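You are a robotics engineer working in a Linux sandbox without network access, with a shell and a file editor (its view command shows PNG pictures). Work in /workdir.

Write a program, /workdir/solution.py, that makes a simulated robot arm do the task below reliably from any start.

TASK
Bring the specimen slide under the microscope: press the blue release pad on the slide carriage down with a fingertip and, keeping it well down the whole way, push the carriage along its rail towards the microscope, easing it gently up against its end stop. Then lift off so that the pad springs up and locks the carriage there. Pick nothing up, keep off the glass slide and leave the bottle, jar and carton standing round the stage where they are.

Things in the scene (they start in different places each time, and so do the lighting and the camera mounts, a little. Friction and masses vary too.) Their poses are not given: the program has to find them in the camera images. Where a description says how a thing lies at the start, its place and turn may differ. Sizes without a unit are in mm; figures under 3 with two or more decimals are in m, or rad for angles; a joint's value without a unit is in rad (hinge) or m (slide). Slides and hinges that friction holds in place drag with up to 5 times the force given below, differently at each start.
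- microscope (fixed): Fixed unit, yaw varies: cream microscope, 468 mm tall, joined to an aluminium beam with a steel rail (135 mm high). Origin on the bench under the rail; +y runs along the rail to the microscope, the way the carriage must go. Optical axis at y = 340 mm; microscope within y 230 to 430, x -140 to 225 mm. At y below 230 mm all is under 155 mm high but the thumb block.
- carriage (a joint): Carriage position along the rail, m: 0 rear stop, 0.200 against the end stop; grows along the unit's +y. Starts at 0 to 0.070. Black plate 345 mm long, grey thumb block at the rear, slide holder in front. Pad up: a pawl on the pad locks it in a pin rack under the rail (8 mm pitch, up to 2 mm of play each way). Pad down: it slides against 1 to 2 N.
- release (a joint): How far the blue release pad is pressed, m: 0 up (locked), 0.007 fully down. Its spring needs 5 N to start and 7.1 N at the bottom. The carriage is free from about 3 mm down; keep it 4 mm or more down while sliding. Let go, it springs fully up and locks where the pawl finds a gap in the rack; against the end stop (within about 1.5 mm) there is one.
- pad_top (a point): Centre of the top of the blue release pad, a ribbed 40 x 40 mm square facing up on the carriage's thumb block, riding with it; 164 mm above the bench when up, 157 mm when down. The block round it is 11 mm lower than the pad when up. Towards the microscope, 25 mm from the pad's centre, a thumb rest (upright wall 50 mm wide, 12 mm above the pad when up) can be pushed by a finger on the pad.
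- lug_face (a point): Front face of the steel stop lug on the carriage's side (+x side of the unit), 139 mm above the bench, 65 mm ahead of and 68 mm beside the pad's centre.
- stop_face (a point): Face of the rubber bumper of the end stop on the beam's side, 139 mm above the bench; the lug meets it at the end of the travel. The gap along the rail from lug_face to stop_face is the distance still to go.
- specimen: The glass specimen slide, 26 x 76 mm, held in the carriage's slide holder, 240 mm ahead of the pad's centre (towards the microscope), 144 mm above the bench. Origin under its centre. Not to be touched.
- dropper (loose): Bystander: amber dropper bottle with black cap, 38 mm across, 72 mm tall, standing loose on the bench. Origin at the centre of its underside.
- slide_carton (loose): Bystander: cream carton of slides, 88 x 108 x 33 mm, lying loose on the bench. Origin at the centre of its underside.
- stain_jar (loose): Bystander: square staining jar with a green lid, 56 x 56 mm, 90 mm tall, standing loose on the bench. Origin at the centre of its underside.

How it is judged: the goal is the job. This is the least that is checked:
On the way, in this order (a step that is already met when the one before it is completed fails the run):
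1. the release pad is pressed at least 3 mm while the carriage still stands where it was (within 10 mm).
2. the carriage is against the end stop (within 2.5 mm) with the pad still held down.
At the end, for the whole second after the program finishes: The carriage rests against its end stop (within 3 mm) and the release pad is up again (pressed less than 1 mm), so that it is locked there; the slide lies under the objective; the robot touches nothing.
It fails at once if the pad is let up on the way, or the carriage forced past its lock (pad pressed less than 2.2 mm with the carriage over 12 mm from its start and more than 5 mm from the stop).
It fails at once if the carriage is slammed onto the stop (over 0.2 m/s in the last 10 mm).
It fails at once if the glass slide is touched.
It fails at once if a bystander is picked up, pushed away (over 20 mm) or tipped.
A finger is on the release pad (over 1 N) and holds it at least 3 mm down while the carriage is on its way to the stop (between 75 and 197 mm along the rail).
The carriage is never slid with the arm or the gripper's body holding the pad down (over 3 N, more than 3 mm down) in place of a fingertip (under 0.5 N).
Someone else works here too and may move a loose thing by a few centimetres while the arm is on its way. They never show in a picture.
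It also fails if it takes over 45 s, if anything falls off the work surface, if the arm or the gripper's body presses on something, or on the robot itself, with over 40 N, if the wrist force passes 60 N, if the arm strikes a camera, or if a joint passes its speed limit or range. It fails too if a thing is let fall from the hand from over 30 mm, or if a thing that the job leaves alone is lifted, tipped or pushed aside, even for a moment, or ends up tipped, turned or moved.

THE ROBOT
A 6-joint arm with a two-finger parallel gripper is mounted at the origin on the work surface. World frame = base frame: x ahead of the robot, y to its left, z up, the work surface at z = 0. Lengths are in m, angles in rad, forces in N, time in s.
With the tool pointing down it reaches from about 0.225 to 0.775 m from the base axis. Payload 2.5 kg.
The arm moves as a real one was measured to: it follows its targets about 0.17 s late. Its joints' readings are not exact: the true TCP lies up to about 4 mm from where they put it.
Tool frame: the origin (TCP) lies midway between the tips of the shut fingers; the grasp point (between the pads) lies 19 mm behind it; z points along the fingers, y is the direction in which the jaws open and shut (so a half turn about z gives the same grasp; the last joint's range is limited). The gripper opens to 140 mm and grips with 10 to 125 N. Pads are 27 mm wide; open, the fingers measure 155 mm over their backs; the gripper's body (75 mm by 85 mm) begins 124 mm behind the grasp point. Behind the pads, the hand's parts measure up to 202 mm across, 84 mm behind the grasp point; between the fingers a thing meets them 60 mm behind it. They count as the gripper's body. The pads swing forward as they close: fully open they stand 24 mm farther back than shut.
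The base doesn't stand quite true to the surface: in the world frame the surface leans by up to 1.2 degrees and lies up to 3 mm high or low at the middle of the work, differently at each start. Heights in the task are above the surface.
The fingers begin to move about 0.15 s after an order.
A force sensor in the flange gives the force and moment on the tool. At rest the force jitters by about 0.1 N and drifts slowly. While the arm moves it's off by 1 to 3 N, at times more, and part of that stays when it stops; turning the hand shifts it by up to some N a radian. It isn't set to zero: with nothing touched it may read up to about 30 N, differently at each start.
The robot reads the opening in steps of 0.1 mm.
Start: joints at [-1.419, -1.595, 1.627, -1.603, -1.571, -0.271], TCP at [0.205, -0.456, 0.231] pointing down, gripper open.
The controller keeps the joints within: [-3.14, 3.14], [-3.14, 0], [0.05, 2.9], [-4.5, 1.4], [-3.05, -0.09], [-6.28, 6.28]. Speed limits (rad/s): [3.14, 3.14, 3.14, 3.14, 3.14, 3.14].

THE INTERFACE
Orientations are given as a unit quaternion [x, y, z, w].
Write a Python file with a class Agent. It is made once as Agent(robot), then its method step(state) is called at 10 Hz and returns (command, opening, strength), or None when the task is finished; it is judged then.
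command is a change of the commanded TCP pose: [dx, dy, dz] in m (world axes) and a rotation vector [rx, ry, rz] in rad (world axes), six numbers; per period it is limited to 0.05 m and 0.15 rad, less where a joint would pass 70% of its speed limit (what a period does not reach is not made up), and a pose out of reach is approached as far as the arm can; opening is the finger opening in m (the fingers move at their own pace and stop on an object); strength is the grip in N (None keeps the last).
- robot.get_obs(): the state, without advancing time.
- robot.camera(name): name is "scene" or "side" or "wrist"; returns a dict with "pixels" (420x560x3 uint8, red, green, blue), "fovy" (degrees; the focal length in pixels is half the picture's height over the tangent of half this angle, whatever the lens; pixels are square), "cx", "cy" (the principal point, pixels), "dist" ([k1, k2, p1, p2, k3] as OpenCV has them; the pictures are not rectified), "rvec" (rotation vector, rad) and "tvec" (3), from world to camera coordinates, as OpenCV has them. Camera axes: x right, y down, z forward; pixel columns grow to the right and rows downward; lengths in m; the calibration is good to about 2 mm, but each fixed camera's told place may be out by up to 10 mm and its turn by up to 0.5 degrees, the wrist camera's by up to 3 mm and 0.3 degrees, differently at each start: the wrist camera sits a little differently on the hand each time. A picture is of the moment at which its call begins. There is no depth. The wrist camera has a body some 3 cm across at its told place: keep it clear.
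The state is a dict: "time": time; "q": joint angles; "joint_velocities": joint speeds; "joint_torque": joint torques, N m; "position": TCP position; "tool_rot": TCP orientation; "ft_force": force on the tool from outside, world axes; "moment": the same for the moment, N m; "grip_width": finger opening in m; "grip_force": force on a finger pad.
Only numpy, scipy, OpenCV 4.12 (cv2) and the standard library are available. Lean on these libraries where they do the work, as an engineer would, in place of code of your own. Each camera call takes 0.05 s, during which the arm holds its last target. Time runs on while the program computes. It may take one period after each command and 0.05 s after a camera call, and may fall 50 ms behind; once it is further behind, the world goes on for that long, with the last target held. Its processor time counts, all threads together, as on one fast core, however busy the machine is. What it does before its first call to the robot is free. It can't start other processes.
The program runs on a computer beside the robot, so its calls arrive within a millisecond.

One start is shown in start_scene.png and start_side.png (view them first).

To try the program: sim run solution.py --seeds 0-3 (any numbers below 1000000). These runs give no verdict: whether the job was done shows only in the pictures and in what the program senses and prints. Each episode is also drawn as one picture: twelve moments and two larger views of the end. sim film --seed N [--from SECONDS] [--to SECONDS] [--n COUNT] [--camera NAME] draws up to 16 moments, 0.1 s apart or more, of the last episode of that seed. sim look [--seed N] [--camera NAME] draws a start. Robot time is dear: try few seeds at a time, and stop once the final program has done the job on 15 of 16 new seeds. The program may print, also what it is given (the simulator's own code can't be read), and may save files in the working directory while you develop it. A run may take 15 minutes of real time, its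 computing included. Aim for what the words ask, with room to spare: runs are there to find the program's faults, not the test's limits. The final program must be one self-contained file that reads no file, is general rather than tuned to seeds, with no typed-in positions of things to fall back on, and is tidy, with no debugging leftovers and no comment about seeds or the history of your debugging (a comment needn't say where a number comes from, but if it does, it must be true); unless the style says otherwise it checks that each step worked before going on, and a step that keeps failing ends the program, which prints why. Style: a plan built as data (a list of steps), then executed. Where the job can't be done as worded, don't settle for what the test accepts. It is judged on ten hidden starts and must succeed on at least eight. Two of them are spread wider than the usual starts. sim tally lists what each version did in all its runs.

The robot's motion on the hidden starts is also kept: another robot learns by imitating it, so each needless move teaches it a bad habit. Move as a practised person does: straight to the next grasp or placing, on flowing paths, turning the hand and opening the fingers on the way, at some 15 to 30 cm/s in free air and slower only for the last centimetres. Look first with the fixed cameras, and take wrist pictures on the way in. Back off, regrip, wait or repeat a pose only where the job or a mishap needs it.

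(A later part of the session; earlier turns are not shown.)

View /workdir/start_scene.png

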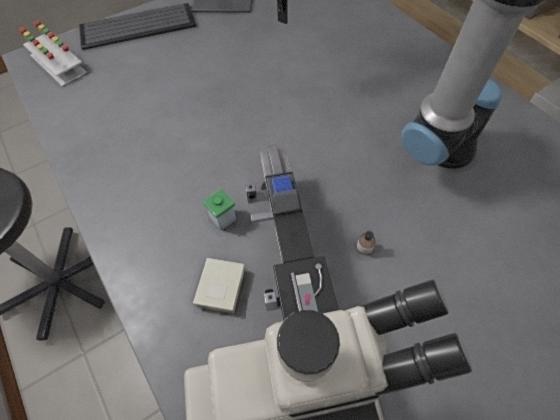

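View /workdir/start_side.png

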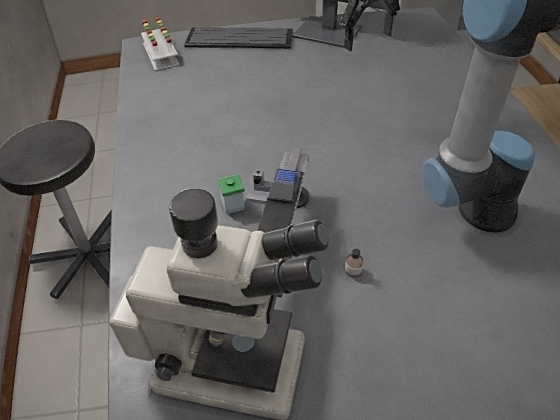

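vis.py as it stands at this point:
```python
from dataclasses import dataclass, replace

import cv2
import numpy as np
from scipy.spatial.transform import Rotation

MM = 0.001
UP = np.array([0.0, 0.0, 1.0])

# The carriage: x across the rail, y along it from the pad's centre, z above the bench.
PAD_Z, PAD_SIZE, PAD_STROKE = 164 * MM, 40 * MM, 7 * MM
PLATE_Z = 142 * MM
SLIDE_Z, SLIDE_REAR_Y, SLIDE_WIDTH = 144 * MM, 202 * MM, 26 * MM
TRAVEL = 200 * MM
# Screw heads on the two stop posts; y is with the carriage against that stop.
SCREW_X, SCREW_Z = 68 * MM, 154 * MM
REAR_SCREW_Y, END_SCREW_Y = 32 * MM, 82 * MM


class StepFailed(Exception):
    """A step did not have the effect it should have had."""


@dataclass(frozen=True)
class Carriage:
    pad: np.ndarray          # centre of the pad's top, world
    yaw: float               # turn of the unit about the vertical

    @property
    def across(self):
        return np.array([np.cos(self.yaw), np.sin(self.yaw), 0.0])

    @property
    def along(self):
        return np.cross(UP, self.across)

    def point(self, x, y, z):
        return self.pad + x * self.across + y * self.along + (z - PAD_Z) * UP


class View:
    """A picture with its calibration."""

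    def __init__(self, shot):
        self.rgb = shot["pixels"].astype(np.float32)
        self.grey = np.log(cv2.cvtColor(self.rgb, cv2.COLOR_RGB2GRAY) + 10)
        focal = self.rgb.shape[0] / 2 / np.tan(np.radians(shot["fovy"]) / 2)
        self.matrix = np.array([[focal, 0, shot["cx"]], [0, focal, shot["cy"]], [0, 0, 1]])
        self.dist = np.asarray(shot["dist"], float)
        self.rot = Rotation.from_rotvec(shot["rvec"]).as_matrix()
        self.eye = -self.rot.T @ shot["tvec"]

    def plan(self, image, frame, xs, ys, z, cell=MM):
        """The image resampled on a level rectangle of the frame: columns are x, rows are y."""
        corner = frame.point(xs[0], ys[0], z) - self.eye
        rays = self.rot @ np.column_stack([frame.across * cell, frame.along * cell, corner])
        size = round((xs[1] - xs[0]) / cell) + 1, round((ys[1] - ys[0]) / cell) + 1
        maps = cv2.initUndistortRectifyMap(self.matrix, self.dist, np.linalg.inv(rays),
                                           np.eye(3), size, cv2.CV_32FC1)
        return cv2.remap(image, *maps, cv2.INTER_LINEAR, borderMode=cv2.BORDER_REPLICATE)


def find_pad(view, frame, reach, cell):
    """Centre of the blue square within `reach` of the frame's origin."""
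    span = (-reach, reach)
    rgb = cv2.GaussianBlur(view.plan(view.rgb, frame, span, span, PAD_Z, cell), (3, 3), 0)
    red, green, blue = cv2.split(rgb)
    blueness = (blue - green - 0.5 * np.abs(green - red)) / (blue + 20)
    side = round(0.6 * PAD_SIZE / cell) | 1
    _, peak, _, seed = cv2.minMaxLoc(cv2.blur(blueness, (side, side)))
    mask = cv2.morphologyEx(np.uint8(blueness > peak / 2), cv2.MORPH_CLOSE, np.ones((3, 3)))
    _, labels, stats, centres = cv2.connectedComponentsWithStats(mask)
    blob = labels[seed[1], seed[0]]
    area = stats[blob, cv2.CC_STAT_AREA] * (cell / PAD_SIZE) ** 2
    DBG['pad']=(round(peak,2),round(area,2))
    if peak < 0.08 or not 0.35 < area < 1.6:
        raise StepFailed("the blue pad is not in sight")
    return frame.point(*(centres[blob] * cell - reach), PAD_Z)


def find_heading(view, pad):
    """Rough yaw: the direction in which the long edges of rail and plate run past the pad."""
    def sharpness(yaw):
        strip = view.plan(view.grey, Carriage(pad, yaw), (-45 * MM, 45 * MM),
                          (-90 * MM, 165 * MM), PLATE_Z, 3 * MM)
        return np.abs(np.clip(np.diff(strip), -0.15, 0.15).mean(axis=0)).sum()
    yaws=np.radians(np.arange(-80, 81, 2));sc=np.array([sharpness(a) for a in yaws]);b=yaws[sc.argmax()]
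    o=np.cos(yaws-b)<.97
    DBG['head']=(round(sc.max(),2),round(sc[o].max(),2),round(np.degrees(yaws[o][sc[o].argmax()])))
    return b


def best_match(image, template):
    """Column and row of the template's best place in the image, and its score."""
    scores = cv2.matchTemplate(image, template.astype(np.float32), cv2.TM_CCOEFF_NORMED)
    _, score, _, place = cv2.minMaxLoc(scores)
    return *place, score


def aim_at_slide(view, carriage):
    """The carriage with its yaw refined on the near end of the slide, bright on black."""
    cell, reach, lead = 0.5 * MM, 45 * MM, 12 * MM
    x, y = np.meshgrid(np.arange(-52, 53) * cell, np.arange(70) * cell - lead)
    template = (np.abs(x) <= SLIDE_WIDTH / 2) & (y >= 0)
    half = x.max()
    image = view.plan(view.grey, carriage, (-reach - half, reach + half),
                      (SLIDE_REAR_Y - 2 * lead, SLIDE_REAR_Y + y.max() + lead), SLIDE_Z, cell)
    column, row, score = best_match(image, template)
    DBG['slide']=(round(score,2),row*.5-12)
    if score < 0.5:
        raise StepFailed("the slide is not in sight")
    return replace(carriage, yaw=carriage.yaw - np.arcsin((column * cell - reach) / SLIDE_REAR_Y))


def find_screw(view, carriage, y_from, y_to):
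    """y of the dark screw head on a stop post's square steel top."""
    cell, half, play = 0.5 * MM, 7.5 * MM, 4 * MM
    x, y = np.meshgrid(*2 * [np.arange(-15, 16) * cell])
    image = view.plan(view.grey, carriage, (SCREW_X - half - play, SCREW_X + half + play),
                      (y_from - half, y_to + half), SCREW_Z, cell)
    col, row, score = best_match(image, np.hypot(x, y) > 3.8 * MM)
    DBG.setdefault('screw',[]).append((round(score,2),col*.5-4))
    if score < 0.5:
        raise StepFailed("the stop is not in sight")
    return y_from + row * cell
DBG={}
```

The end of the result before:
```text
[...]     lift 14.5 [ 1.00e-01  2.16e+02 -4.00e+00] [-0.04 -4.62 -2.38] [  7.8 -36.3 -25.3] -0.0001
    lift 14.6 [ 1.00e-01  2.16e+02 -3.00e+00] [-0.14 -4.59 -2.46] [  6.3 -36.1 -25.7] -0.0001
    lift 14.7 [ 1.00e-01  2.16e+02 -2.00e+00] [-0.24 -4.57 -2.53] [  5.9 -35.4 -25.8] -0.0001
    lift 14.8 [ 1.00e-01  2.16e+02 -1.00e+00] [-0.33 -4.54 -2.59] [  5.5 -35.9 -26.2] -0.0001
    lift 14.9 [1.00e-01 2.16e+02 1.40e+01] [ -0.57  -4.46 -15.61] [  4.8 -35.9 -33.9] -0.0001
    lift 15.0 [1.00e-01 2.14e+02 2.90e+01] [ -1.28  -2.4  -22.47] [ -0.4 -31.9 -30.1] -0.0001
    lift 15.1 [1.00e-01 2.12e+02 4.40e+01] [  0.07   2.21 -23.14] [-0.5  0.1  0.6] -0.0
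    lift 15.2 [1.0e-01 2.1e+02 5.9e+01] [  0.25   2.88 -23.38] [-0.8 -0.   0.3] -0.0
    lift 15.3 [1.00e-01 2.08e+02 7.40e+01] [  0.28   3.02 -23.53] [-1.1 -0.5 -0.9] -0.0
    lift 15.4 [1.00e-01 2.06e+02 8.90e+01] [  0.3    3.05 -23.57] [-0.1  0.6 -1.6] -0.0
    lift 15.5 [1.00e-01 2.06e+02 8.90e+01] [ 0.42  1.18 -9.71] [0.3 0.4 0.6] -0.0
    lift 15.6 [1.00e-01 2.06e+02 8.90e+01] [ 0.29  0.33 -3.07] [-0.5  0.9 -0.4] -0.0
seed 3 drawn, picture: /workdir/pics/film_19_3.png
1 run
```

```bash
cd /workdir; python3 -c "
import pickle,cv2,numpy as np,glob
L,pics,*_=pickle.load(open(glob.glob('data/dyn*')[0],'rb'))
cv2.imwrite('m.png',np.hstack([cv2.resize(p['pixels'][60:340,160:420,::-1],None,fx=2.5,fy=2.5,interpolation=cv2.INTER_CUBIC) for p in pics]))"
```

View /workdir/m.png

View /workdir/pics/film_19_3.png

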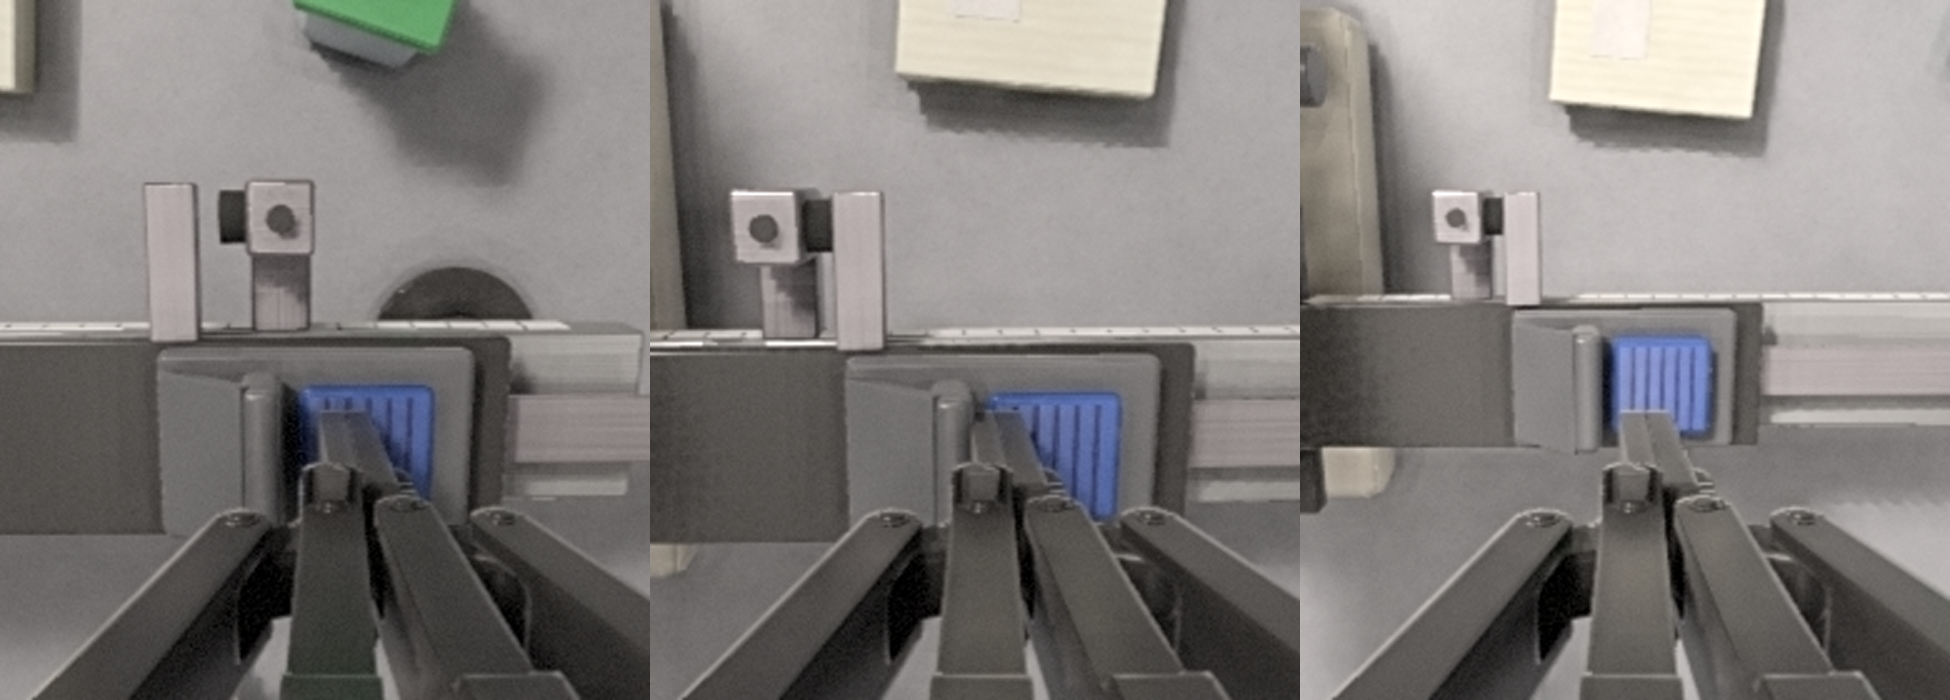

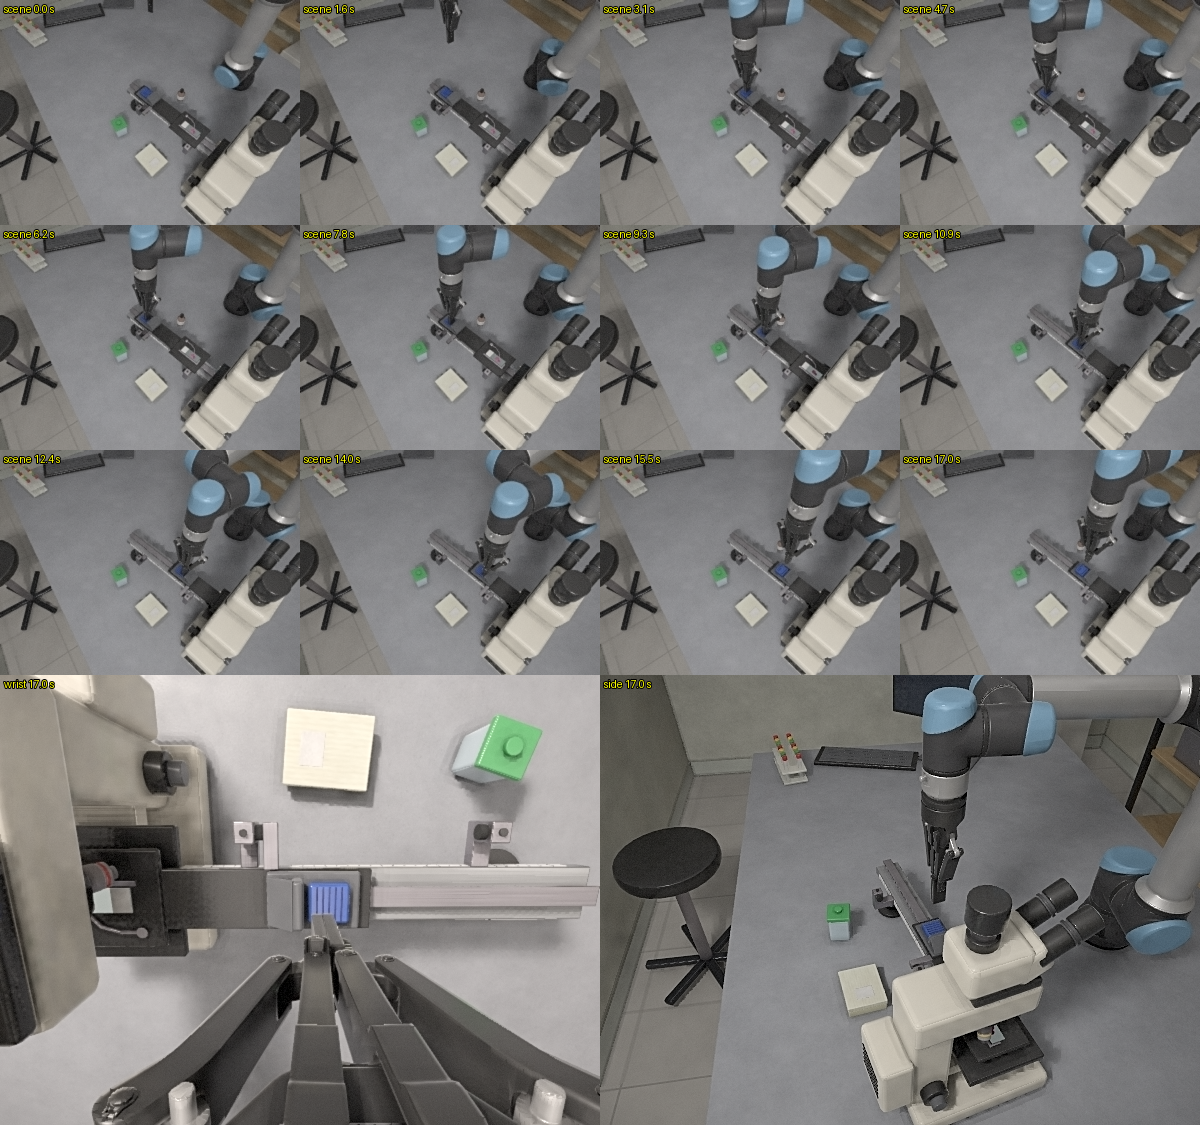

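```bash
cd /workdir; cat > solution.py <<'E'
"""Bring the specimen slide under the microscope.

The shut fingertips press the release pad to its bottom, push the carriage onto its end stop
under force control and lift off. The hand stands across the rail, so that the wrist camera
rides over the lug and the two stops. Agent.plan lists the steps.
"""
from collections import deque
from dataclasses import dataclass, replace
from typing import Callable

import cv2
import numpy as np
from scipy.interpolate import CubicHermiteSpline
from scipy.spatial.transform import Rotation

MM = 0.001
PERIOD = 0.1
UP = np.array([0.0, 0.0, 1.0])
STILL = np.zeros(3)

# The carriage: x across the rail, y along it from the pad's centre, z above the bench.
PAD_Z, PAD_SIZE, PAD_STROKE = 164 * MM, 40 * MM, 7 * MM
PLATE_Z = 142 * MM
SLIDE_Z, SLIDE_REAR_Y, SLIDE_WIDTH = 144 * MM, 202 * MM, 26 * MM
THUMB_REST_Y = 25 * MM
TRAVEL = 200 * MM
# Screw heads on the two stop posts; each y holds with the carriage against that stop.
SCREW_X, SCREW_Z = 68 * MM, 154 * MM
REAR_SCREW_Y, END_SCREW_Y = 32 * MM, 82.5 * MM

# The robot.
WORK_CENTRE, WORK_REACH = np.array([0.5, 0.0, PAD_Z]), 0.45    # area searched for the pad
FINGER_THICKNESS = 7.5 * MM
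GRIP = 60.0
STIFFNESS = 14 / MM                 # of the arm against a rigid contact, N/m

# Places of the fingertip.
VIEW_HEIGHT, VIEW_SETBACK = 105 * MM, 40 * MM
LANDING_Y, LANDING_HEIGHT = 8 * MM, 12 * MM
CLEAR_HEIGHT = 60 * MM
STOP_MARGIN = 4 * MM                # the creep begins this far before the end stop
GAP_ALLOWED = 2.5 * MM

# Speeds, m/s and rad/s, and the acceleration along the rail, m/s^2.
TRANSIT_SPEED, NEAR_SPEED, TURN_SPEED = 0.19, 0.10, 0.7
TOUCH_SPEED, PRESS_SPEED = 0.020, 0.006
SLIDE_SPEED, CREEP_SPEED, SEAT_SPEED = 0.10, 0.018, 0.009
SLIDE_ACCELERATION = 0.15

# Forces, N.
TOUCH_FORCE = 2.5
BOTTOM_FORCE = 10.5                 # more than the spring can give
HOLD_FORCE = 14.0
STOP_FORCE = 5.0                    # on top of the carriage's drag
JAM_FORCE = 25.0
FORCE_GAIN, SLOPE_GAIN = 0.3, 0.05  # shares of a force error made up per period


class StepFailed(Exception):
    """A step did not have the effect it should have had."""


@dataclass(frozen=True)
class Step:
    """An action that raises StepFailed unless it worked, and what to do before a new try.

    An action that moves the arm is a generator of commands; one that only looks returns None.
    """
    name: str
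    action: Callable
    tries: int = 1
    recovery: tuple = ()


@dataclass(frozen=True)
class Carriage:
    """The carriage's frame: the centre of the raised pad and the unit's yaw."""
    pad: np.ndarray
    yaw: float

    @property
    def across(self):
        return np.array([np.cos(self.yaw), np.sin(self.yaw), 0.0])

    @property
    def along(self):
        return np.array([-np.sin(self.yaw), np.cos(self.yaw), 0.0])

    def point(self, x, y, z):
        return self.pad + x * self.across + y * self.along + (z - PAD_Z) * UP


# ---------------------------------------------------------------------------------- vision

class View:
    """A picture, as log brightness and as blueness, with its calibration."""

    def __init__(self, shot):
        rgb = shot["pixels"].astype(np.float32)
        self.grey = np.log(cv2.cvtColor(rgb, cv2.COLOR_RGB2GRAY) + 10)
        red, green, blue = cv2.split(cv2.GaussianBlur(rgb, (3, 3), 0))
        self.blue = (blue - green - 0.5 * np.abs(green - red)) / (blue + 20)
        focal = rgb.shape[0] / 2 / np.tan(np.radians(shot["fovy"]) / 2)
        self.matrix = np.array([[focal, 0, shot["cx"]], [0, focal, shot["cy"]], [0, 0, 1]])
        self.dist = np.array(shot["dist"], float)
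        self.rot = cv2.Rodrigues(np.array(shot["rvec"], float))[0]
        self.eye = -self.rot.T @ shot["tvec"]

    def rectify(self, image, frame, xs, ys, z, cell):
        """The image resampled on a level rectangle of the frame: columns are x, rows are y."""
        corner = frame.point(xs[0], ys[0], z) - self.eye
        rays = self.rot @ np.column_stack([frame.across * cell, frame.along * cell, corner])
        size = round((xs[1] - xs[0]) / cell) + 1, round((ys[1] - ys[0]) / cell) + 1
        maps = cv2.initUndistortRectifyMap(self.matrix, self.dist, np.linalg.inv(rays),
                                           np.eye(3), size, cv2.CV_32FC1)
        return cv2.remap(image, *maps, cv2.INTER_LINEAR, borderMode=cv2.BORDER_REPLICATE)


def find_pad(view, frame, reach, cell):
    """Centre of the blue square within `reach` of the frame's origin."""
    blue = view.rectify(view.blue, frame, (-reach, reach), (-reach, reach), PAD_Z, cell)
    side = round(0.6 * PAD_SIZE / cell) | 1
    _, peak, _, (column, row) = cv2.minMaxLoc(cv2.blur(blue, (side, side)))
    mask = cv2.morphologyEx(np.uint8(blue > peak / 2), cv2.MORPH_CLOSE, np.ones((3, 3)))
    _, labels, stats, centres = cv2.connectedComponentsWithStats(mask)
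    blob = labels[row, column]
    share = stats[blob, cv2.CC_STAT_AREA] * (cell / PAD_SIZE) ** 2
    if peak < 0.07 or not 0.5 < share < 1.7:
        raise StepFailed("the blue pad is not in sight")
    return frame.point(*(centres[blob] * cell - reach), PAD_Z)


def find_heading(view, pad, around, span_degrees):
    """Rough yaw: the direction in which the long edges of rail and plate run past the pad."""
    def sharpness(yaw):
        strip = view.rectify(view.grey, Carriage(pad, yaw), (-45 * MM, 45 * MM),
                             (-90 * MM, 165 * MM), PLATE_Z, 3 * MM)
        return np.abs(np.clip(np.diff(strip), -0.15, 0.15).mean(axis=0)).sum()
    return max(around + np.radians(np.arange(-span_degrees, span_degrees + 1, 2)), key=sharpness)


def match(image, template, least_score, what):
    """Column and row of the template's best place in the image."""
    scores = cv2.matchTemplate(image, template.astype(np.float32), cv2.TM_CCOEFF_NORMED)
    _, score, _, place = cv2.minMaxLoc(scores)
    if score < least_score:
        raise StepFailed(f"{what} is not in sight")
    return place


def refine_heading(view, carriage):
    """Exact yaw: the direction from the pad to the slide's near end, bright on black."""
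    cell, play, rim = 0.5 * MM, 25 * MM, 12 * MM
    x, y = np.meshgrid(np.arange(-52, 53) * cell, np.arange(70) * cell - rim)
    template = (np.abs(x) <= SLIDE_WIDTH / 2) & (y >= 0)
    image = view.rectify(view.grey, carriage, (x.min() - play, x.max() + play),
                         (SLIDE_REAR_Y - 2 * rim, SLIDE_REAR_Y + y.max() + rim), SLIDE_Z, cell)
    column, _ = match(image, template, 0.45, "the slide")
    return carriage.yaw - np.arcsin((column * cell - play) / SLIDE_REAR_Y)


def find_screw(view, carriage, y_from, y_to):
    """y of the dark screw head on a stop post's steel top."""
    cell, play = 0.5 * MM, 6 * MM
    x, y = np.meshgrid(np.arange(-15, 16) * cell, np.arange(-15, 16) * cell)
    image = view.rectify(view.grey, carriage, (SCREW_X + x.min() - play, SCREW_X + x.max() + play),
                         (y_from + y.min(), y_to + y.max()), SCREW_Z, cell)
    _, row = match(image, np.hypot(x, y) > 3.8 * MM, 0.55, "the stop post")
    return y_from + row * cell


def measure_gap(view, carriage, pad_z):
    """The gap to the end stop, from the pad's rear edge, which the fingers leave in sight."""
    cell, reach = 0.25 * MM, 45 * MM
    profile = view.rectify(view.blue, carriage, (2 * MM, 14 * MM), (-reach, 0), pad_z,
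                           cell).mean(axis=1)
    if profile.max() < 0.07:
        raise StepFailed("the blue pad is not in sight")
    pad_y = np.argmax(profile > profile.max() / 2) * cell - reach + PAD_SIZE / 2
    screw_y = find_screw(view, carriage, END_SCREW_Y - 15 * MM, END_SCREW_Y + 25 * MM)
    return screw_y - END_SCREW_Y - pad_y


# ----------------------------------------------------------------------------------- agent

class Agent:
    def __init__(self, robot):
        self.robot = robot
        self.state = robot.get_obs()
        tool_x = Rotation.from_quat(self.state["tool_rot"]).apply([1, 0, 0])
        self.target = np.array(self.state["position"], float)      # commanded position
        self.yaw = np.arctan2(tool_x[1], tool_x[0])                # commanded yaw
        self.velocity = STILL                                      # at the end of the last glide
        self.readings = deque(maxlen=3)
        self.tare = STILL
        self.carriage = None        # where it stood at the start
        self.distance = None        # from there to the end stop
        self.seated = None          # where it stands at the end stop
        self.drag = 0.0
        self.slope = STILL          # drift of the rail from its seen direction, per metre
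        self.on_pad = False

        self.plan = [
            Step("find the carriage", self.survey, tries=3, recovery=(self.pause,)),
            Step("reach towards the pad", self.reach),
            Step("measure the carriage", self.inspect, tries=3, recovery=(self.view_from_higher,)),
            Step("come down over the pad", self.come_down),
            Step("press the pad", self.press, tries=2,
                 recovery=(self.lift, self.view_from_higher, self.inspect, self.come_down)),
            Step("slide the carriage", self.slide),
            Step("ease it onto the stop", self.seat, tries=3),
            Step("lift off", self.lift),
            Step("confirm that it stayed", self.confirm, tries=2, recovery=(self.pause,)),
        ]
        self.commands = self.execute()

    def step(self, state):
        self.state = state
        self.readings.append(np.array(state["ft_force"], float))
        return next(self.commands, None)

    def execute(self):
        for step in self.plan:
            for attempt in range(step.tries):
                try:
                    for action in (*(step.recovery if attempt else ()), step.action):
                        yield from action() or ()
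                    break
                except StepFailed as failure:
                    print(f"'{step.name}' failed on try {attempt + 1} of {step.tries}: {failure}")
            else:
                print(f"Giving up at '{step.name}'.")
                if self.on_pad:
                    yield from self.relax()
                    yield from self.lift()
                return
        print("The carriage is at its end stop and the pad is released.")

    # ---- sensing and motion

    @property
    def position(self):
        return np.asarray(self.state["position"])

    @property
    def force(self):
        return self.readings[-1] - self.tare

    @property
    def push_force(self):
        return -self.force @ self.carriage.along

    @property
    def pushed(self):
        """How far the fingertip has been sent along the rail since it landed."""
        return (self.target - self.carriage.pad) @ self.carriage.along - LANDING_Y

    def move(self, shift, turn=0.0):
        """The command for one period; the fingers stay shut throughout."""
        self.target = self.target + shift
        self.yaw += turn
        return np.r_[shift, turn * UP], 0.0, GRIP

    def pause(self):
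        for _ in range(2):
            yield self.move(STILL)

    def glide(self, goal, speed, end_velocity=STILL):
        """A smooth curve that takes over the present velocity and squares the hand to the rail."""
        turn = (self.carriage.yaw - self.yaw + np.pi) % (2 * np.pi) - np.pi
        duration = max(np.linalg.norm(goal - self.target) / speed, abs(turn) / TURN_SPEED)
        periods = max(round(duration / PERIOD), 3)
        path = CubicHermiteSpline([0, periods * PERIOD],
                                  [np.r_[self.target, 0], np.r_[goal, turn]],
                                  [np.r_[self.velocity, 0], np.r_[end_velocity, 0]])
        for change in np.diff(path(np.arange(periods + 1) * PERIOD), axis=0):
            yield self.move(change[:3], change[3])
        self.velocity = end_velocity

    def push(self, advance):
        """One period along the rail, keeping the pad at its bottom and free of side load."""
        across, along = self.carriage.across, self.carriage.along
        error = (self.force @ across * across + (self.force[2] - HOLD_FORCE) * UP) / STIFFNESS
        self.slope = self.slope + SLOPE_GAIN * error * advance / (SLIDE_SPEED * PERIOD) ** 2
        return self.move((along + self.slope) * advance + FORCE_GAIN * error)

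    def relax(self):
        """Take the load off along the rail, without drawing the fingertip back."""
        along = self.carriage.along
        yield self.move(min((self.position - self.target) @ along, 0.0) * along)
        yield self.push(0.0)

    def check_gap(self, pad_z):
        gap = measure_gap(View(self.robot.camera("wrist")), self.seated, pad_z)
        if gap > GAP_ALLOWED:
            raise StepFailed(f"the carriage is {gap / MM:.1f} mm short of the stop")

    # ---- the steps

    def survey(self):
        for camera in ("scene", "side"):
            view = View(self.robot.camera(camera))
            try:
                pad = find_pad(view, Carriage(WORK_CENTRE, 0.0), WORK_REACH, 3 * MM)
            except StepFailed:
                continue
            self.carriage = Carriage(pad, find_heading(view, pad, 0.0, 80))
            return
        raise StepFailed("neither fixed camera shows the blue pad")

    def reach(self):
        """Fly through a point short of the pad, from which the wrist camera sees the carriage."""
        heading = (self.carriage.pad - self.target) * [1, 1, 0]
        heading /= np.linalg.norm(heading)
        viewpoint = self.carriage.pad + VIEW_HEIGHT * UP - VIEW_SETBACK * heading
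        yield from self.glide(viewpoint, TRANSIT_SPEED, NEAR_SPEED * (heading - 0.6 * UP))

    def view_from_higher(self):
        self.velocity = STILL
        yield from self.glide(self.carriage.point(-VIEW_SETBACK, 0, PAD_Z + 1.3 * VIEW_HEIGHT),
                              NEAR_SPEED)
        yield from self.pause()

    def inspect(self):
        view = View(self.robot.camera("wrist"))
        pad = find_pad(view, self.carriage, 70 * MM, MM)
        carriage = Carriage(pad, find_heading(view, pad, self.carriage.yaw, 24))
        self.carriage = replace(carriage, yaw=refine_heading(view, carriage))
        screw_y = find_screw(view, self.carriage, REAR_SCREW_Y - 100 * MM, REAR_SCREW_Y + 6 * MM)
        self.distance = TRAVEL - (REAR_SCREW_Y - screw_y)

    def come_down(self):
        yield from self.glide(self.carriage.point(0, LANDING_Y, PAD_Z + LANDING_HEIGHT),
                              NEAR_SPEED, -TOUCH_SPEED * UP)
        if self.state["grip_width"] > 3 * MM:
            raise StepFailed("the fingers did not shut")

    def press(self):
        """Down until the spring is felt, then slowly through its stroke to the bottom."""
        self.tare = np.mean(self.readings, axis=0)
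        self.velocity = STILL
        self.on_pad = True
        free_z = self.position[2]
        while self.force[2] < BOTTOM_FORCE:
            if self.position[2] < PAD_Z - PAD_STROKE - 15 * MM:
                raise StepFailed("the fingertip met nothing")
            touching = self.force[2] > TOUCH_FORCE
            if not touching:
                free_z = self.position[2]
            yield self.move(-(PRESS_SPEED if touching else TOUCH_SPEED) * PERIOD * UP)
        if free_z - self.position[2] < PAD_STROKE / 2:
            raise StepFailed("what the fingertip met did not give")
        yield self.move((self.position[2] - HOLD_FORCE / STIFFNESS - self.target[2]) * UP)

    def slide(self):
        speed, drags = 0.0, []
        while (left := self.distance - STOP_MARGIN - self.pushed) > 0:
            if self.push_force > JAM_FORCE:
                raise StepFailed("the carriage is jammed")
            drags.append(self.push_force)
            braking = np.sqrt(CREEP_SPEED ** 2 + 2 * SLIDE_ACCELERATION
                              * max(left - speed * PERIOD, 0.0))
            speed = min(speed + SLIDE_ACCELERATION * PERIOD, SLIDE_SPEED, braking)
            yield self.push(speed * PERIOD)
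        self.drag = np.median(drags)
        if self.force[2] < TOUCH_FORCE:
            raise StepFailed("the fingertip has lost the pad")

    def seat(self):
        """Creep on until the stop is felt; the fingertip may first run up to the thumb rest."""
        home = self.distance + THUMB_REST_Y - FINGER_THICKNESS - LANDING_Y
        while self.push_force < self.drag + STOP_FORCE:
            if self.pushed > home + 15 * MM:
                raise StepFailed("the end stop was not felt")
            speed = CREEP_SPEED if self.pushed < home - 2 * MM else SEAT_SPEED
            yield self.push(speed * PERIOD)
        pad = self.carriage.point(0, self.distance, PAD_Z)
        self.seated = replace(self.carriage, pad=np.r_[pad[:2], self.position[2] + PAD_STROKE])
        yield from self.relax()
        self.check_gap(PAD_Z - PAD_STROKE)

    def lift(self):
        self.on_pad = False
        yield from self.glide(self.target + CLEAR_HEIGHT * UP, 0.7 * NEAR_SPEED)

    def confirm(self):
        if np.linalg.norm(self.force) > BOTTOM_FORCE:
            raise StepFailed("the hand still touches something")
        self.check_gap(PAD_Z)
E
cat > tail.py <<'E'

import pickle
_A=Agent;_mg=measure_gap;_match=match;NOTE=[]
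def measure_gap(*a):
    g=_mg(*a);NOTE.append(f'gap {g*1e3:.1f}');return g
def match(im,t,l,w):
    NOTE.append(f"{w[4:9]} {cv2.matchTemplate(im,t.astype('f4'),cv2.TM_CCOEFF_NORMED).max():.2f}");return _match(im,t,l,w)
class Rb:
    def __init__(s,r): s.r=r;s.pics=[]
    def get_obs(s): return s.r.get_obs()
    def camera(s,n): c=s.r.camera(n);s.pics.append((n,c));return c
class Agent(_A):
    def __init__(s,r): super().__init__(Rb(r));s.L=[];s.c0=None
    def step(s,st):
        t=s.target.copy();o=super().step(st)
        if s.c0 is None:s.c0=s.carriage
        g=s.commands.gi_yieldfrom;tag=g.__name__ if g else 'end'
        s.L.append((tag,st,t,s.force.copy()))
        if o is None:
            c=s.carriage;B=np.array([c.across,c.along,UP])
            rows=[(tag,st['time'],B@(t-c.pad)*1e3,B@(st['position']-c.pad)*1e3,B@(st['ft_force']-s.tare)) for tag,st,t,f in s.L]
            pickle.dump((rows,s.robot.pics,c.pad,c.yaw,s.distance),open(f'/workdir/data/run_{int(c.pad[0]*1e3)}_{int(-c.pad[1]*1e3)}.pkl','wb'))
            print('pad',c.pad[:2].round(3),'yaw %.1f'%np.degrees(c.yaw),'coarse err',((s.c0.pad-c.pad)[:2]*1e3).round(),round(np.degrees(s.c0.yaw-c.yaw),1),'dist %.1f drag %.1f'%(s.distance*1e3,s.drag),NOTE)
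            H=[r for r in rows if r[0] in('slide','seat')]
            if H:
                F=np.array([r[4] for r in H]);print('Fx',F[:,0].min().round(1),F[:,0].max().round(1),'Fy',F[:,1].min().round(1),'Fz',F[:,2].min().round(1),F[:,2].max().round(1),'z0 %.1f z1 %.1f x1 %.1f'%(H[0][3][2],H[-1][3][2],H[-1][3][0]),'end y-dist %.1f'%(H[-1][3][1]-s.distance*1e3),{k:sum(r[0]==k for r in rows) for k in dict.fromkeys(r[0] for r in rows)})
        return o
E
cat > show.py <<'E'
import pickle,sys,numpy as np
np.set_printoptions(precision=1,suppress=True,floatmode='fixed')
for r in pickle.load(open(sys.argv[1],'rb'))[0][int(sys.argv[2]) if len(sys.argv)>2 else 0:]: print(r[0],round(r[1],2),*r[2:])
E
cat solution.py tail.py > dev.py; sim run dev.py --seeds 0-3; python3 show.py data/run_510*
```

```text
seed 0: ran (9.2 s)
  peaks (forces smoothed over 0.04 s; joint_speed as a share of its limit): {'wrist_N': 18.11, 'joint_speed': 0.17}
  printed:
    The carriage is at its end stop and the pad is released.
    pad [ 0.42  -0.227] yaw -19.0 coarse err [-10. -11.] -5.0 dist 142.0 drag 4.0 ['slide 0.83', 'stop  0.91', 'stop  0.93', 'gap -0.5', 'stop  0.94', 'gap 0.2']
    Fx -5.9 3.8 Fy -11.7 Fz 12.0 17.4 z0 -6.4 z1 -5.0 x1 0.1 end y-dist 11.1 {'reach': 14, 'come_down': 11, 'press': 15, 'slide': 21, 'seat': 7, 'lift': 9, 'end': 1}
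seed 1: ran (10.9 s)
  peaks (forces smoothed over 0.04 s; joint_speed as a share of its limit): {'wrist_N': 17.13, 'joint_speed': 0.17}
  printed:
    The carriage is at its end stop and the pad is released.
    pad [ 0.587 -0.102] yaw 0.6 coarse err [ 9. -1.] -0.6 dist 176.5 drag 5.3 ['slide 0.87', 'stop  0.92', 'stop  0.91', 'gap -1.0', 'stop  0.92', 'gap 0.2']
    Fx -5.2 2.8 Fy -11.8 Fz 11.0 16.4 z0 -7.4 z1 -7.7 x1 -0.2 end y-dist 12.0 {'reach': 26, 'come_down': 10, 'press': 17, 'slide': 24, 'seat': 8, 'lift': 9, 'end': 1}
seed 2: ran (10.2 s)
  peaks (forces smoothed over 0.04 s; joint_speed as a share of its limit): {'wrist_N': 19.45, 'joint_speed': 0.18}
  printed:
    The carriage is at its end stop and the pad is released.
    pad [ 0.522 -0.17 ] yaw 2.4 coarse err [ 4. 12.] -0.4 dist 157.5 drag 2.3 ['slide 0.79', 'stop  0.92', 'stop  0.92', 'gap -0.3', 'stop  0.92', 'gap 0.2']
    Fx -4.5 2.6 Fy -10.6 Fz 11.1 18.3 z0 -9.2 z1 -7.2 x1 -1.2 end y-dist 10.1 {'reach': 21, 'come_down': 10, 'press': 18, 'slide': 22, 'seat': 7, 'lift': 9, 'end': 1}
seed 3: ran (10.9 s)
  peaks (forces smoothed over 0.04 s; joint_speed as a share of its limit): {'wrist_N': 17.53, 'joint_speed': 0.18}
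  printed:
    The carriage is at its end stop and the pad is released.
    pad [ 0.511 -0.103] yaw 12.3 coarse err [7. 2.] -0.3 dist 192.5 drag 5.4 ['slide 0.88', 'stop  0.90', 'stop  0.88', 'gap 0.5', 'stop  0.89', 'gap 1.2']
    Fx -4.8 2.0 Fy -11.5 Fz 9.1 17.7 z0 -9.9 z1 -9.9 x1 -1.4 end y-dist 10.9 {'reach': 23, 'come_down': 10, 'press': 19, 'slide': 26, 'seat': 7, 'lift': 9, 'end': 1}
seed 0 drawn, picture: /workdir/pics/film_23_0.png
seed 1 drawn, picture: /workdir/pics/film_23_1.png
seed 2 drawn, picture: /workdir/pics/film_23_2.png
seed 3 drawn, picture: /workdir/pics/film_23_3.png
4 run
reach 0.0 [-373.9 -280.2   67.2] [-373.9 -280.2   67.2] [1.5 0.2 0.7]
reach 0.15 [-372.3 -279.0   67.7] [-373.7 -280.1   67.2] [1.2 0.1 0.6]
reach 0.25 [-367.7 -275.7   69.0] [-372.6 -279.2   67.5] [ 0.3  0.4 -0.2]
reach 0.35 [-360.3 -270.2   71.0] [-369.3 -276.9   68.4] [ 0.7 -0.8 -0.8]
reach 0.45 [-350.5 -263.0   73.7] [-363.5 -272.6   70.0] [-0.0 -0.5 -0.6]
reach 0.55 [-338.4 -254.1   76.9] [-355.1 -266.5   72.3] [ 1.4 -0.4  0.6]
reach 0.65 [-324.3 -243.7   80.5] [-344.3 -258.7   75.2] [ 0.6 -0.3  0.1]
reach 0.75 [-308.5 -232.1   84.5] [-331.4 -249.3   78.6] [ 0.6  0.1 -0.0]
reach 0.85 [-291.2 -219.3   88.6] [-316.6 -238.5   82.3] [ 0.7  1.3 -0.9]
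reach 0.95 [-272.6 -205.6   92.9] [-300.2 -226.5   86.3] [ 0.8  0.0 -0.2]
reach 1.05 [-253.1 -191.3   97.2] [-282.4 -213.5   90.5] [ 0.6  0.7 -1.5]
reach 1.15 [-232.9 -176.3  101.3] [-263.5 -199.7   94.8] [-0.1  0.3 -0.4]
reach 1.25 [-212.1 -161.1  105.3] [-243.7 -185.2   98.9] [-0.3 -0.0  0.4]
reach 1.35 [-191.2 -145.6  108.9] [-223.3 -170.3  103.0] [-0.2 -0.6  1.4]
reach 1.45 [-170.2 -130.2  112.2] [-202.6 -155.0  106.8] [ 1.2 -0.5  0.5]
reach 1.55 [-149.6 -115.0  114.9] [-181.8 -139.7  110.2] [ 0.3 -1.2 -0.2]
reach 1.65 [-129.5 -100.2  117.0] [-161.1 -124.5  113.2] [-0.9  0.6  0.5]
reach 1.75 [-110.1  -86.0  118.3] [-140.8 -109.5  115.6] [ 0.6 -0.7  1.3]
reach 1.85 [-91.9 -72.5 118.8] [-121.2  -95.0  117.3] [-0.2 -1.1  0.5]
reach 1.95 [-74.9 -60.0 118.3] [-102.4  -81.1  118.3] [ 0.3 -2.0  0.5]
reach 2.05 [-59.4 -48.6 116.8] [-84.9 -68.1 118.3] [-1.0  0.4  0.0]
reach 2.15 [-45.8 -38.6 114.2] [-68.7 -56.0 117.4] [-0.6  0.4  1.0]
reach 2.25 [-34.2 -30.0 110.3] [-54.1 -45.2 115.4] [0.3 0.3 0.5]
come_down 2.35 [-24.9 -23.2 105.0] [-41.5 -35.8 112.1] [0.7 0.9 0.3]
come_down 2.5 [-17.7 -17.5  97.7] [-28.1 -25.7 106.2] [-0.4 -0.5  0.4]
come_down 2.6 [-12.0 -12.3  88.3] [-21.5 -20.6 100.7] [ 0.1  0.4 -0.0]
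come_down 2.7 [-7.7 -7.7 77.4] [-15.5 -15.5  92.9] [-0.1  0.3 -0.8]
come_down 2.8 [-4.5 -3.7 65.5] [-10.5 -10.7  83.0] [-0.1 -1.0  0.3]
come_down 2.9 [-2.4 -0.2 53.5] [-6.6 -6.3 71.9] [ 0.0  0.1 -0.0]
come_down 3.0 [-1.0  2.7 41.9] [-3.8 -2.5 60.3] [-0.6  0.0  0.0]
come_down 3.1 [-0.3  5.0 31.2] [-2.0  0.7 48.6] [-1.1 -0.3  0.4]
come_down 3.2 [-0.0  6.7 22.3] [-0.9  3.4 37.7] [0.4 0.3 0.3]
come_down 3.3 [ 0.0  7.7 15.7] [-0.3  5.4 28.0] [ 0.1 -0.1 -0.0]
press 3.4 [-0.0  8.0 12.0] [-0.1  6.8 20.3] [-0.5 -0.1 -0.3]
press 3.5 [-0.0  8.0 10.0] [-0.1  7.6 15.0] [ 0.1 -0.2  0.1]
press 3.6 [-0.0  8.0  8.0] [ 0.0  7.9 11.8] [-0.4  0.6  0.4]
press 3.7 [-0.0  8.0  6.0] [-0.0  8.0  9.3] [-0.7  0.2 -0.1]
press 3.8 [-0.0  8.0  4.0] [-0.0  8.0  7.2] [0.1 0.6 0.3]
press 3.9 [-0.0  8.0  2.0] [0.0 8.0 5.2] [-0.0  0.5  0.7]
press 4.0 [-0.0  8.0 -0.0] [0.0 8.0 3.2] [0.4 0.6 0.7]
press 4.1 [-0.0  8.0 -2.0] [0.0 8.0 1.1] [-0.5  0.6  1.1]
press 4.2 [-0.0  8.0 -4.0] [ 0.0  8.0 -0.9] [0.5 0.2 0.8]
press 4.3 [-0.0  8.0 -6.0] [ 0.0  8.0 -2.8] [-0.6  1.0  5.7]
press 4.4 [-0.0  8.0 -6.6] [ 0.1  8.0 -4.4] [-1.7  1.0  6.1]
press 4.5 [-0.0  8.0 -7.2] [ 0.1  7.9 -5.6] [-2.1  1.3  6.4]
press 4.6 [-0.0  8.0 -7.8] [ 0.1  7.9 -6.4] [-1.7  0.9  6.9]
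press 4.7 [-0.0  8.0 -8.4] [ 0.2  7.9 -7.0] [-1.8  2.0  7.3]
press 4.8 [-0.0  8.0 -9.0] [ 0.2  7.9 -7.6] [-1.9  1.8  6.6]
press 4.9 [-0.0  8.0 -9.6] [ 0.2  7.9 -8.2] [-2.2  2.1  7.1]
press 5.0 [ -0.0   8.0 -10.2] [ 0.2  7.9 -8.8] [-2.1  2.1  6.4]
press 5.1 [ -0.0   8.0 -10.8] [ 0.2  7.9 -9.4] [-1.3  1.6  7.3]
press 5.2 [ -0.0   8.0 -11.4] [ 0.3  7.9 -9.8] [-3.0  2.9 12.9]
slide 5.3 [ -0.0   8.0 -10.8] [ 0.4  7.8 -9.9] [-4.8  4.2 17.3]
slide 5.4 [ -0.1   9.5 -10.7] [ 0.3  7.9 -9.8] [-3.8  2.7 14.8]
slide 5.5 [ -0.2  12.5 -10.7] [ 0.2  8.4 -9.8] [-2.3 -3.3 10.0]
slide 5.6 [ -0.2  17.0 -10.8] [ 0.2 10.2 -9.8] [-1.0 -5.5  9.1]
slide 5.7 [ -0.3  23.0 -10.9] [ 0.2 13.8 -9.8] [-1.2 -5.0 10.1]
slide 5.8 [ -0.3  30.5 -11.0] [ 0.1 18.9 -9.8] [-1.3 -6.0 10.5]
slide 5.9 [ -0.4  39.5 -11.1] [ 0.1 25.5 -9.8] [-3.0 -5.0 11.6]
slide 6.0 [ -0.4  49.5 -11.2] [ 0.1 33.6 -9.9] [-3.7 -5.2 12.0]
slide 6.1 [ -0.6  59.5 -11.3] [  0.0  42.8 -10.0] [-3.1 -6.0 13.5]
slide 6.2 [ -0.7  69.5 -11.4] [ -0.0  52.6 -10.0] [-3.9 -6.5 14.9]
slide 6.3 [ -0.8  79.5 -11.4] [ -0.1  62.5 -10.0] [-3.6 -5.9 15.8]
slide 6.4 [ -1.0  89.5 -11.4] [ -0.2  72.5 -10.0] [-3.1 -5.0 15.1]
slide 6.5 [ -1.2  99.5 -11.4] [ -0.2  82.5 -10.0] [-3.3 -5.1 16.7]
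slide 6.6 [ -1.3 109.5 -11.4] [ -0.3  92.5 -10.0] [-2.4 -5.3 17.7]
slide 6.7 [ -1.5 119.5 -11.3] [ -0.4 102.5  -9.9] [-2.3 -5.0 16.1]
slide 6.8 [ -1.7 129.5 -11.3] [ -0.5 112.5  -9.9] [-1.9 -5.9 14.8]
slide 6.9 [ -1.8 139.5 -11.3] [ -0.6 122.6  -9.9] [-0.8 -5.5 14.2]
slide 7.0 [ -2.0 149.5 -11.3] [ -0.7 132.6  -9.9] [-0.1 -6.0 15.1]
slide 7.1 [ -2.1 159.5 -11.3] [ -0.8 142.6  -9.9] [ 0.3 -5.7 14.1]
slide 7.2 [ -2.2 168.7 -11.3] [ -0.9 152.6  -9.9] [ 0.8 -5.5 14.3]
slide 7.3 [ -2.3 176.4 -11.3] [ -1.0 162.0  -9.9] [ 0.5 -5.2 13.3]
slide 7.4 [ -2.4 182.7 -11.3] [ -1.1 170.4  -9.9] [ 0.8 -5.0 13.4]
slide 7.5 [ -2.4 187.8 -11.3] [ -1.2 177.5  -9.9] [ 2.0 -5.6 14.0]
slide 7.6 [ -2.4 191.6 -11.3] [ -1.2 183.4  -9.9] [ 1.2 -5.5 14.8]
slide 7.7 [ -2.4 194.2 -11.3] [ -1.3 187.9  -9.9] [ 1.3 -5.1 14.7]
slide 7.8 [ -2.4 196.0 -11.3] [ -1.3 191.2  -9.9] [ 0.9 -5.7 14.1]
seat 7.9 [ -2.4 197.8 -11.3] [ -1.3 193.6  -9.9] [ 0.8 -5.2 14.7]
seat 8.0 [ -2.4 199.6 -11.2] [ -1.3 195.6  -9.9] [ 0.9 -4.9 14.5]
seat 8.1 [ -2.4 201.4 -11.2] [ -1.3 197.5  -9.9] [ 1.1 -5.3 14.3]
seat 8.2 [ -2.4 203.2 -11.2] [ -1.3 199.3  -9.9] [ 0.8 -5.5 13.9]
seat 8.3 [ -2.4 205.0 -11.2] [ -1.3 201.1  -9.9] [ 0.7 -5.2 14.8]
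seat 8.4 [ -2.4 206.8 -11.2] [ -1.3 202.5  -9.8] [  1.0 -11.5  12.9]
seat 8.5 [ -2.4 202.5 -11.2] [ -1.4 203.4  -9.9] [ -0.0 -10.8  12.6]
lift 8.6 [ -2.4 202.5 -11.2] [ -1.4 202.8  -9.9] [ 0.2 -3.9 14.9]
lift 8.75 [ -2.4 202.5  -9.2] [ -1.5 202.4  -9.8] [ 1.2  0.3 11.5]
lift 8.85 [ -2.4 202.5  -3.7] [ -1.6 202.4  -8.8] [3.6 0.2 5.6]
lift 8.95 [ -2.4 202.5   4.3] [ -1.7 202.4  -5.1] [3.7 0.4 4.8]
lift 9.05 [ -2.4 202.5  13.8] [ -2.3 202.5   0.8] [-0.1  1.2 -1.8]
lift 9.15 [ -2.4 202.5  23.7] [ -2.4 202.5   8.9] [-0.1 -0.3 -0.5]
lift 9.25 [ -2.4 202.5  33.2] [ -2.3 202.4  18.3] [-0.4  0.4  0.1]
lift 9.35 [ -2.4 202.5  41.2] [ -2.3 202.4  27.6] [-0.8  0.6 -0.4]
lift 9.45 [ -2.4 202.5  46.7] [ -2.3 202.4  36.1] [-0.7 -0.2  0.5]
end 9.55 [ -2.4 202.5  48.8] [ -2.3 202.4  42.7] [-0.1  0.0  0.6]
```

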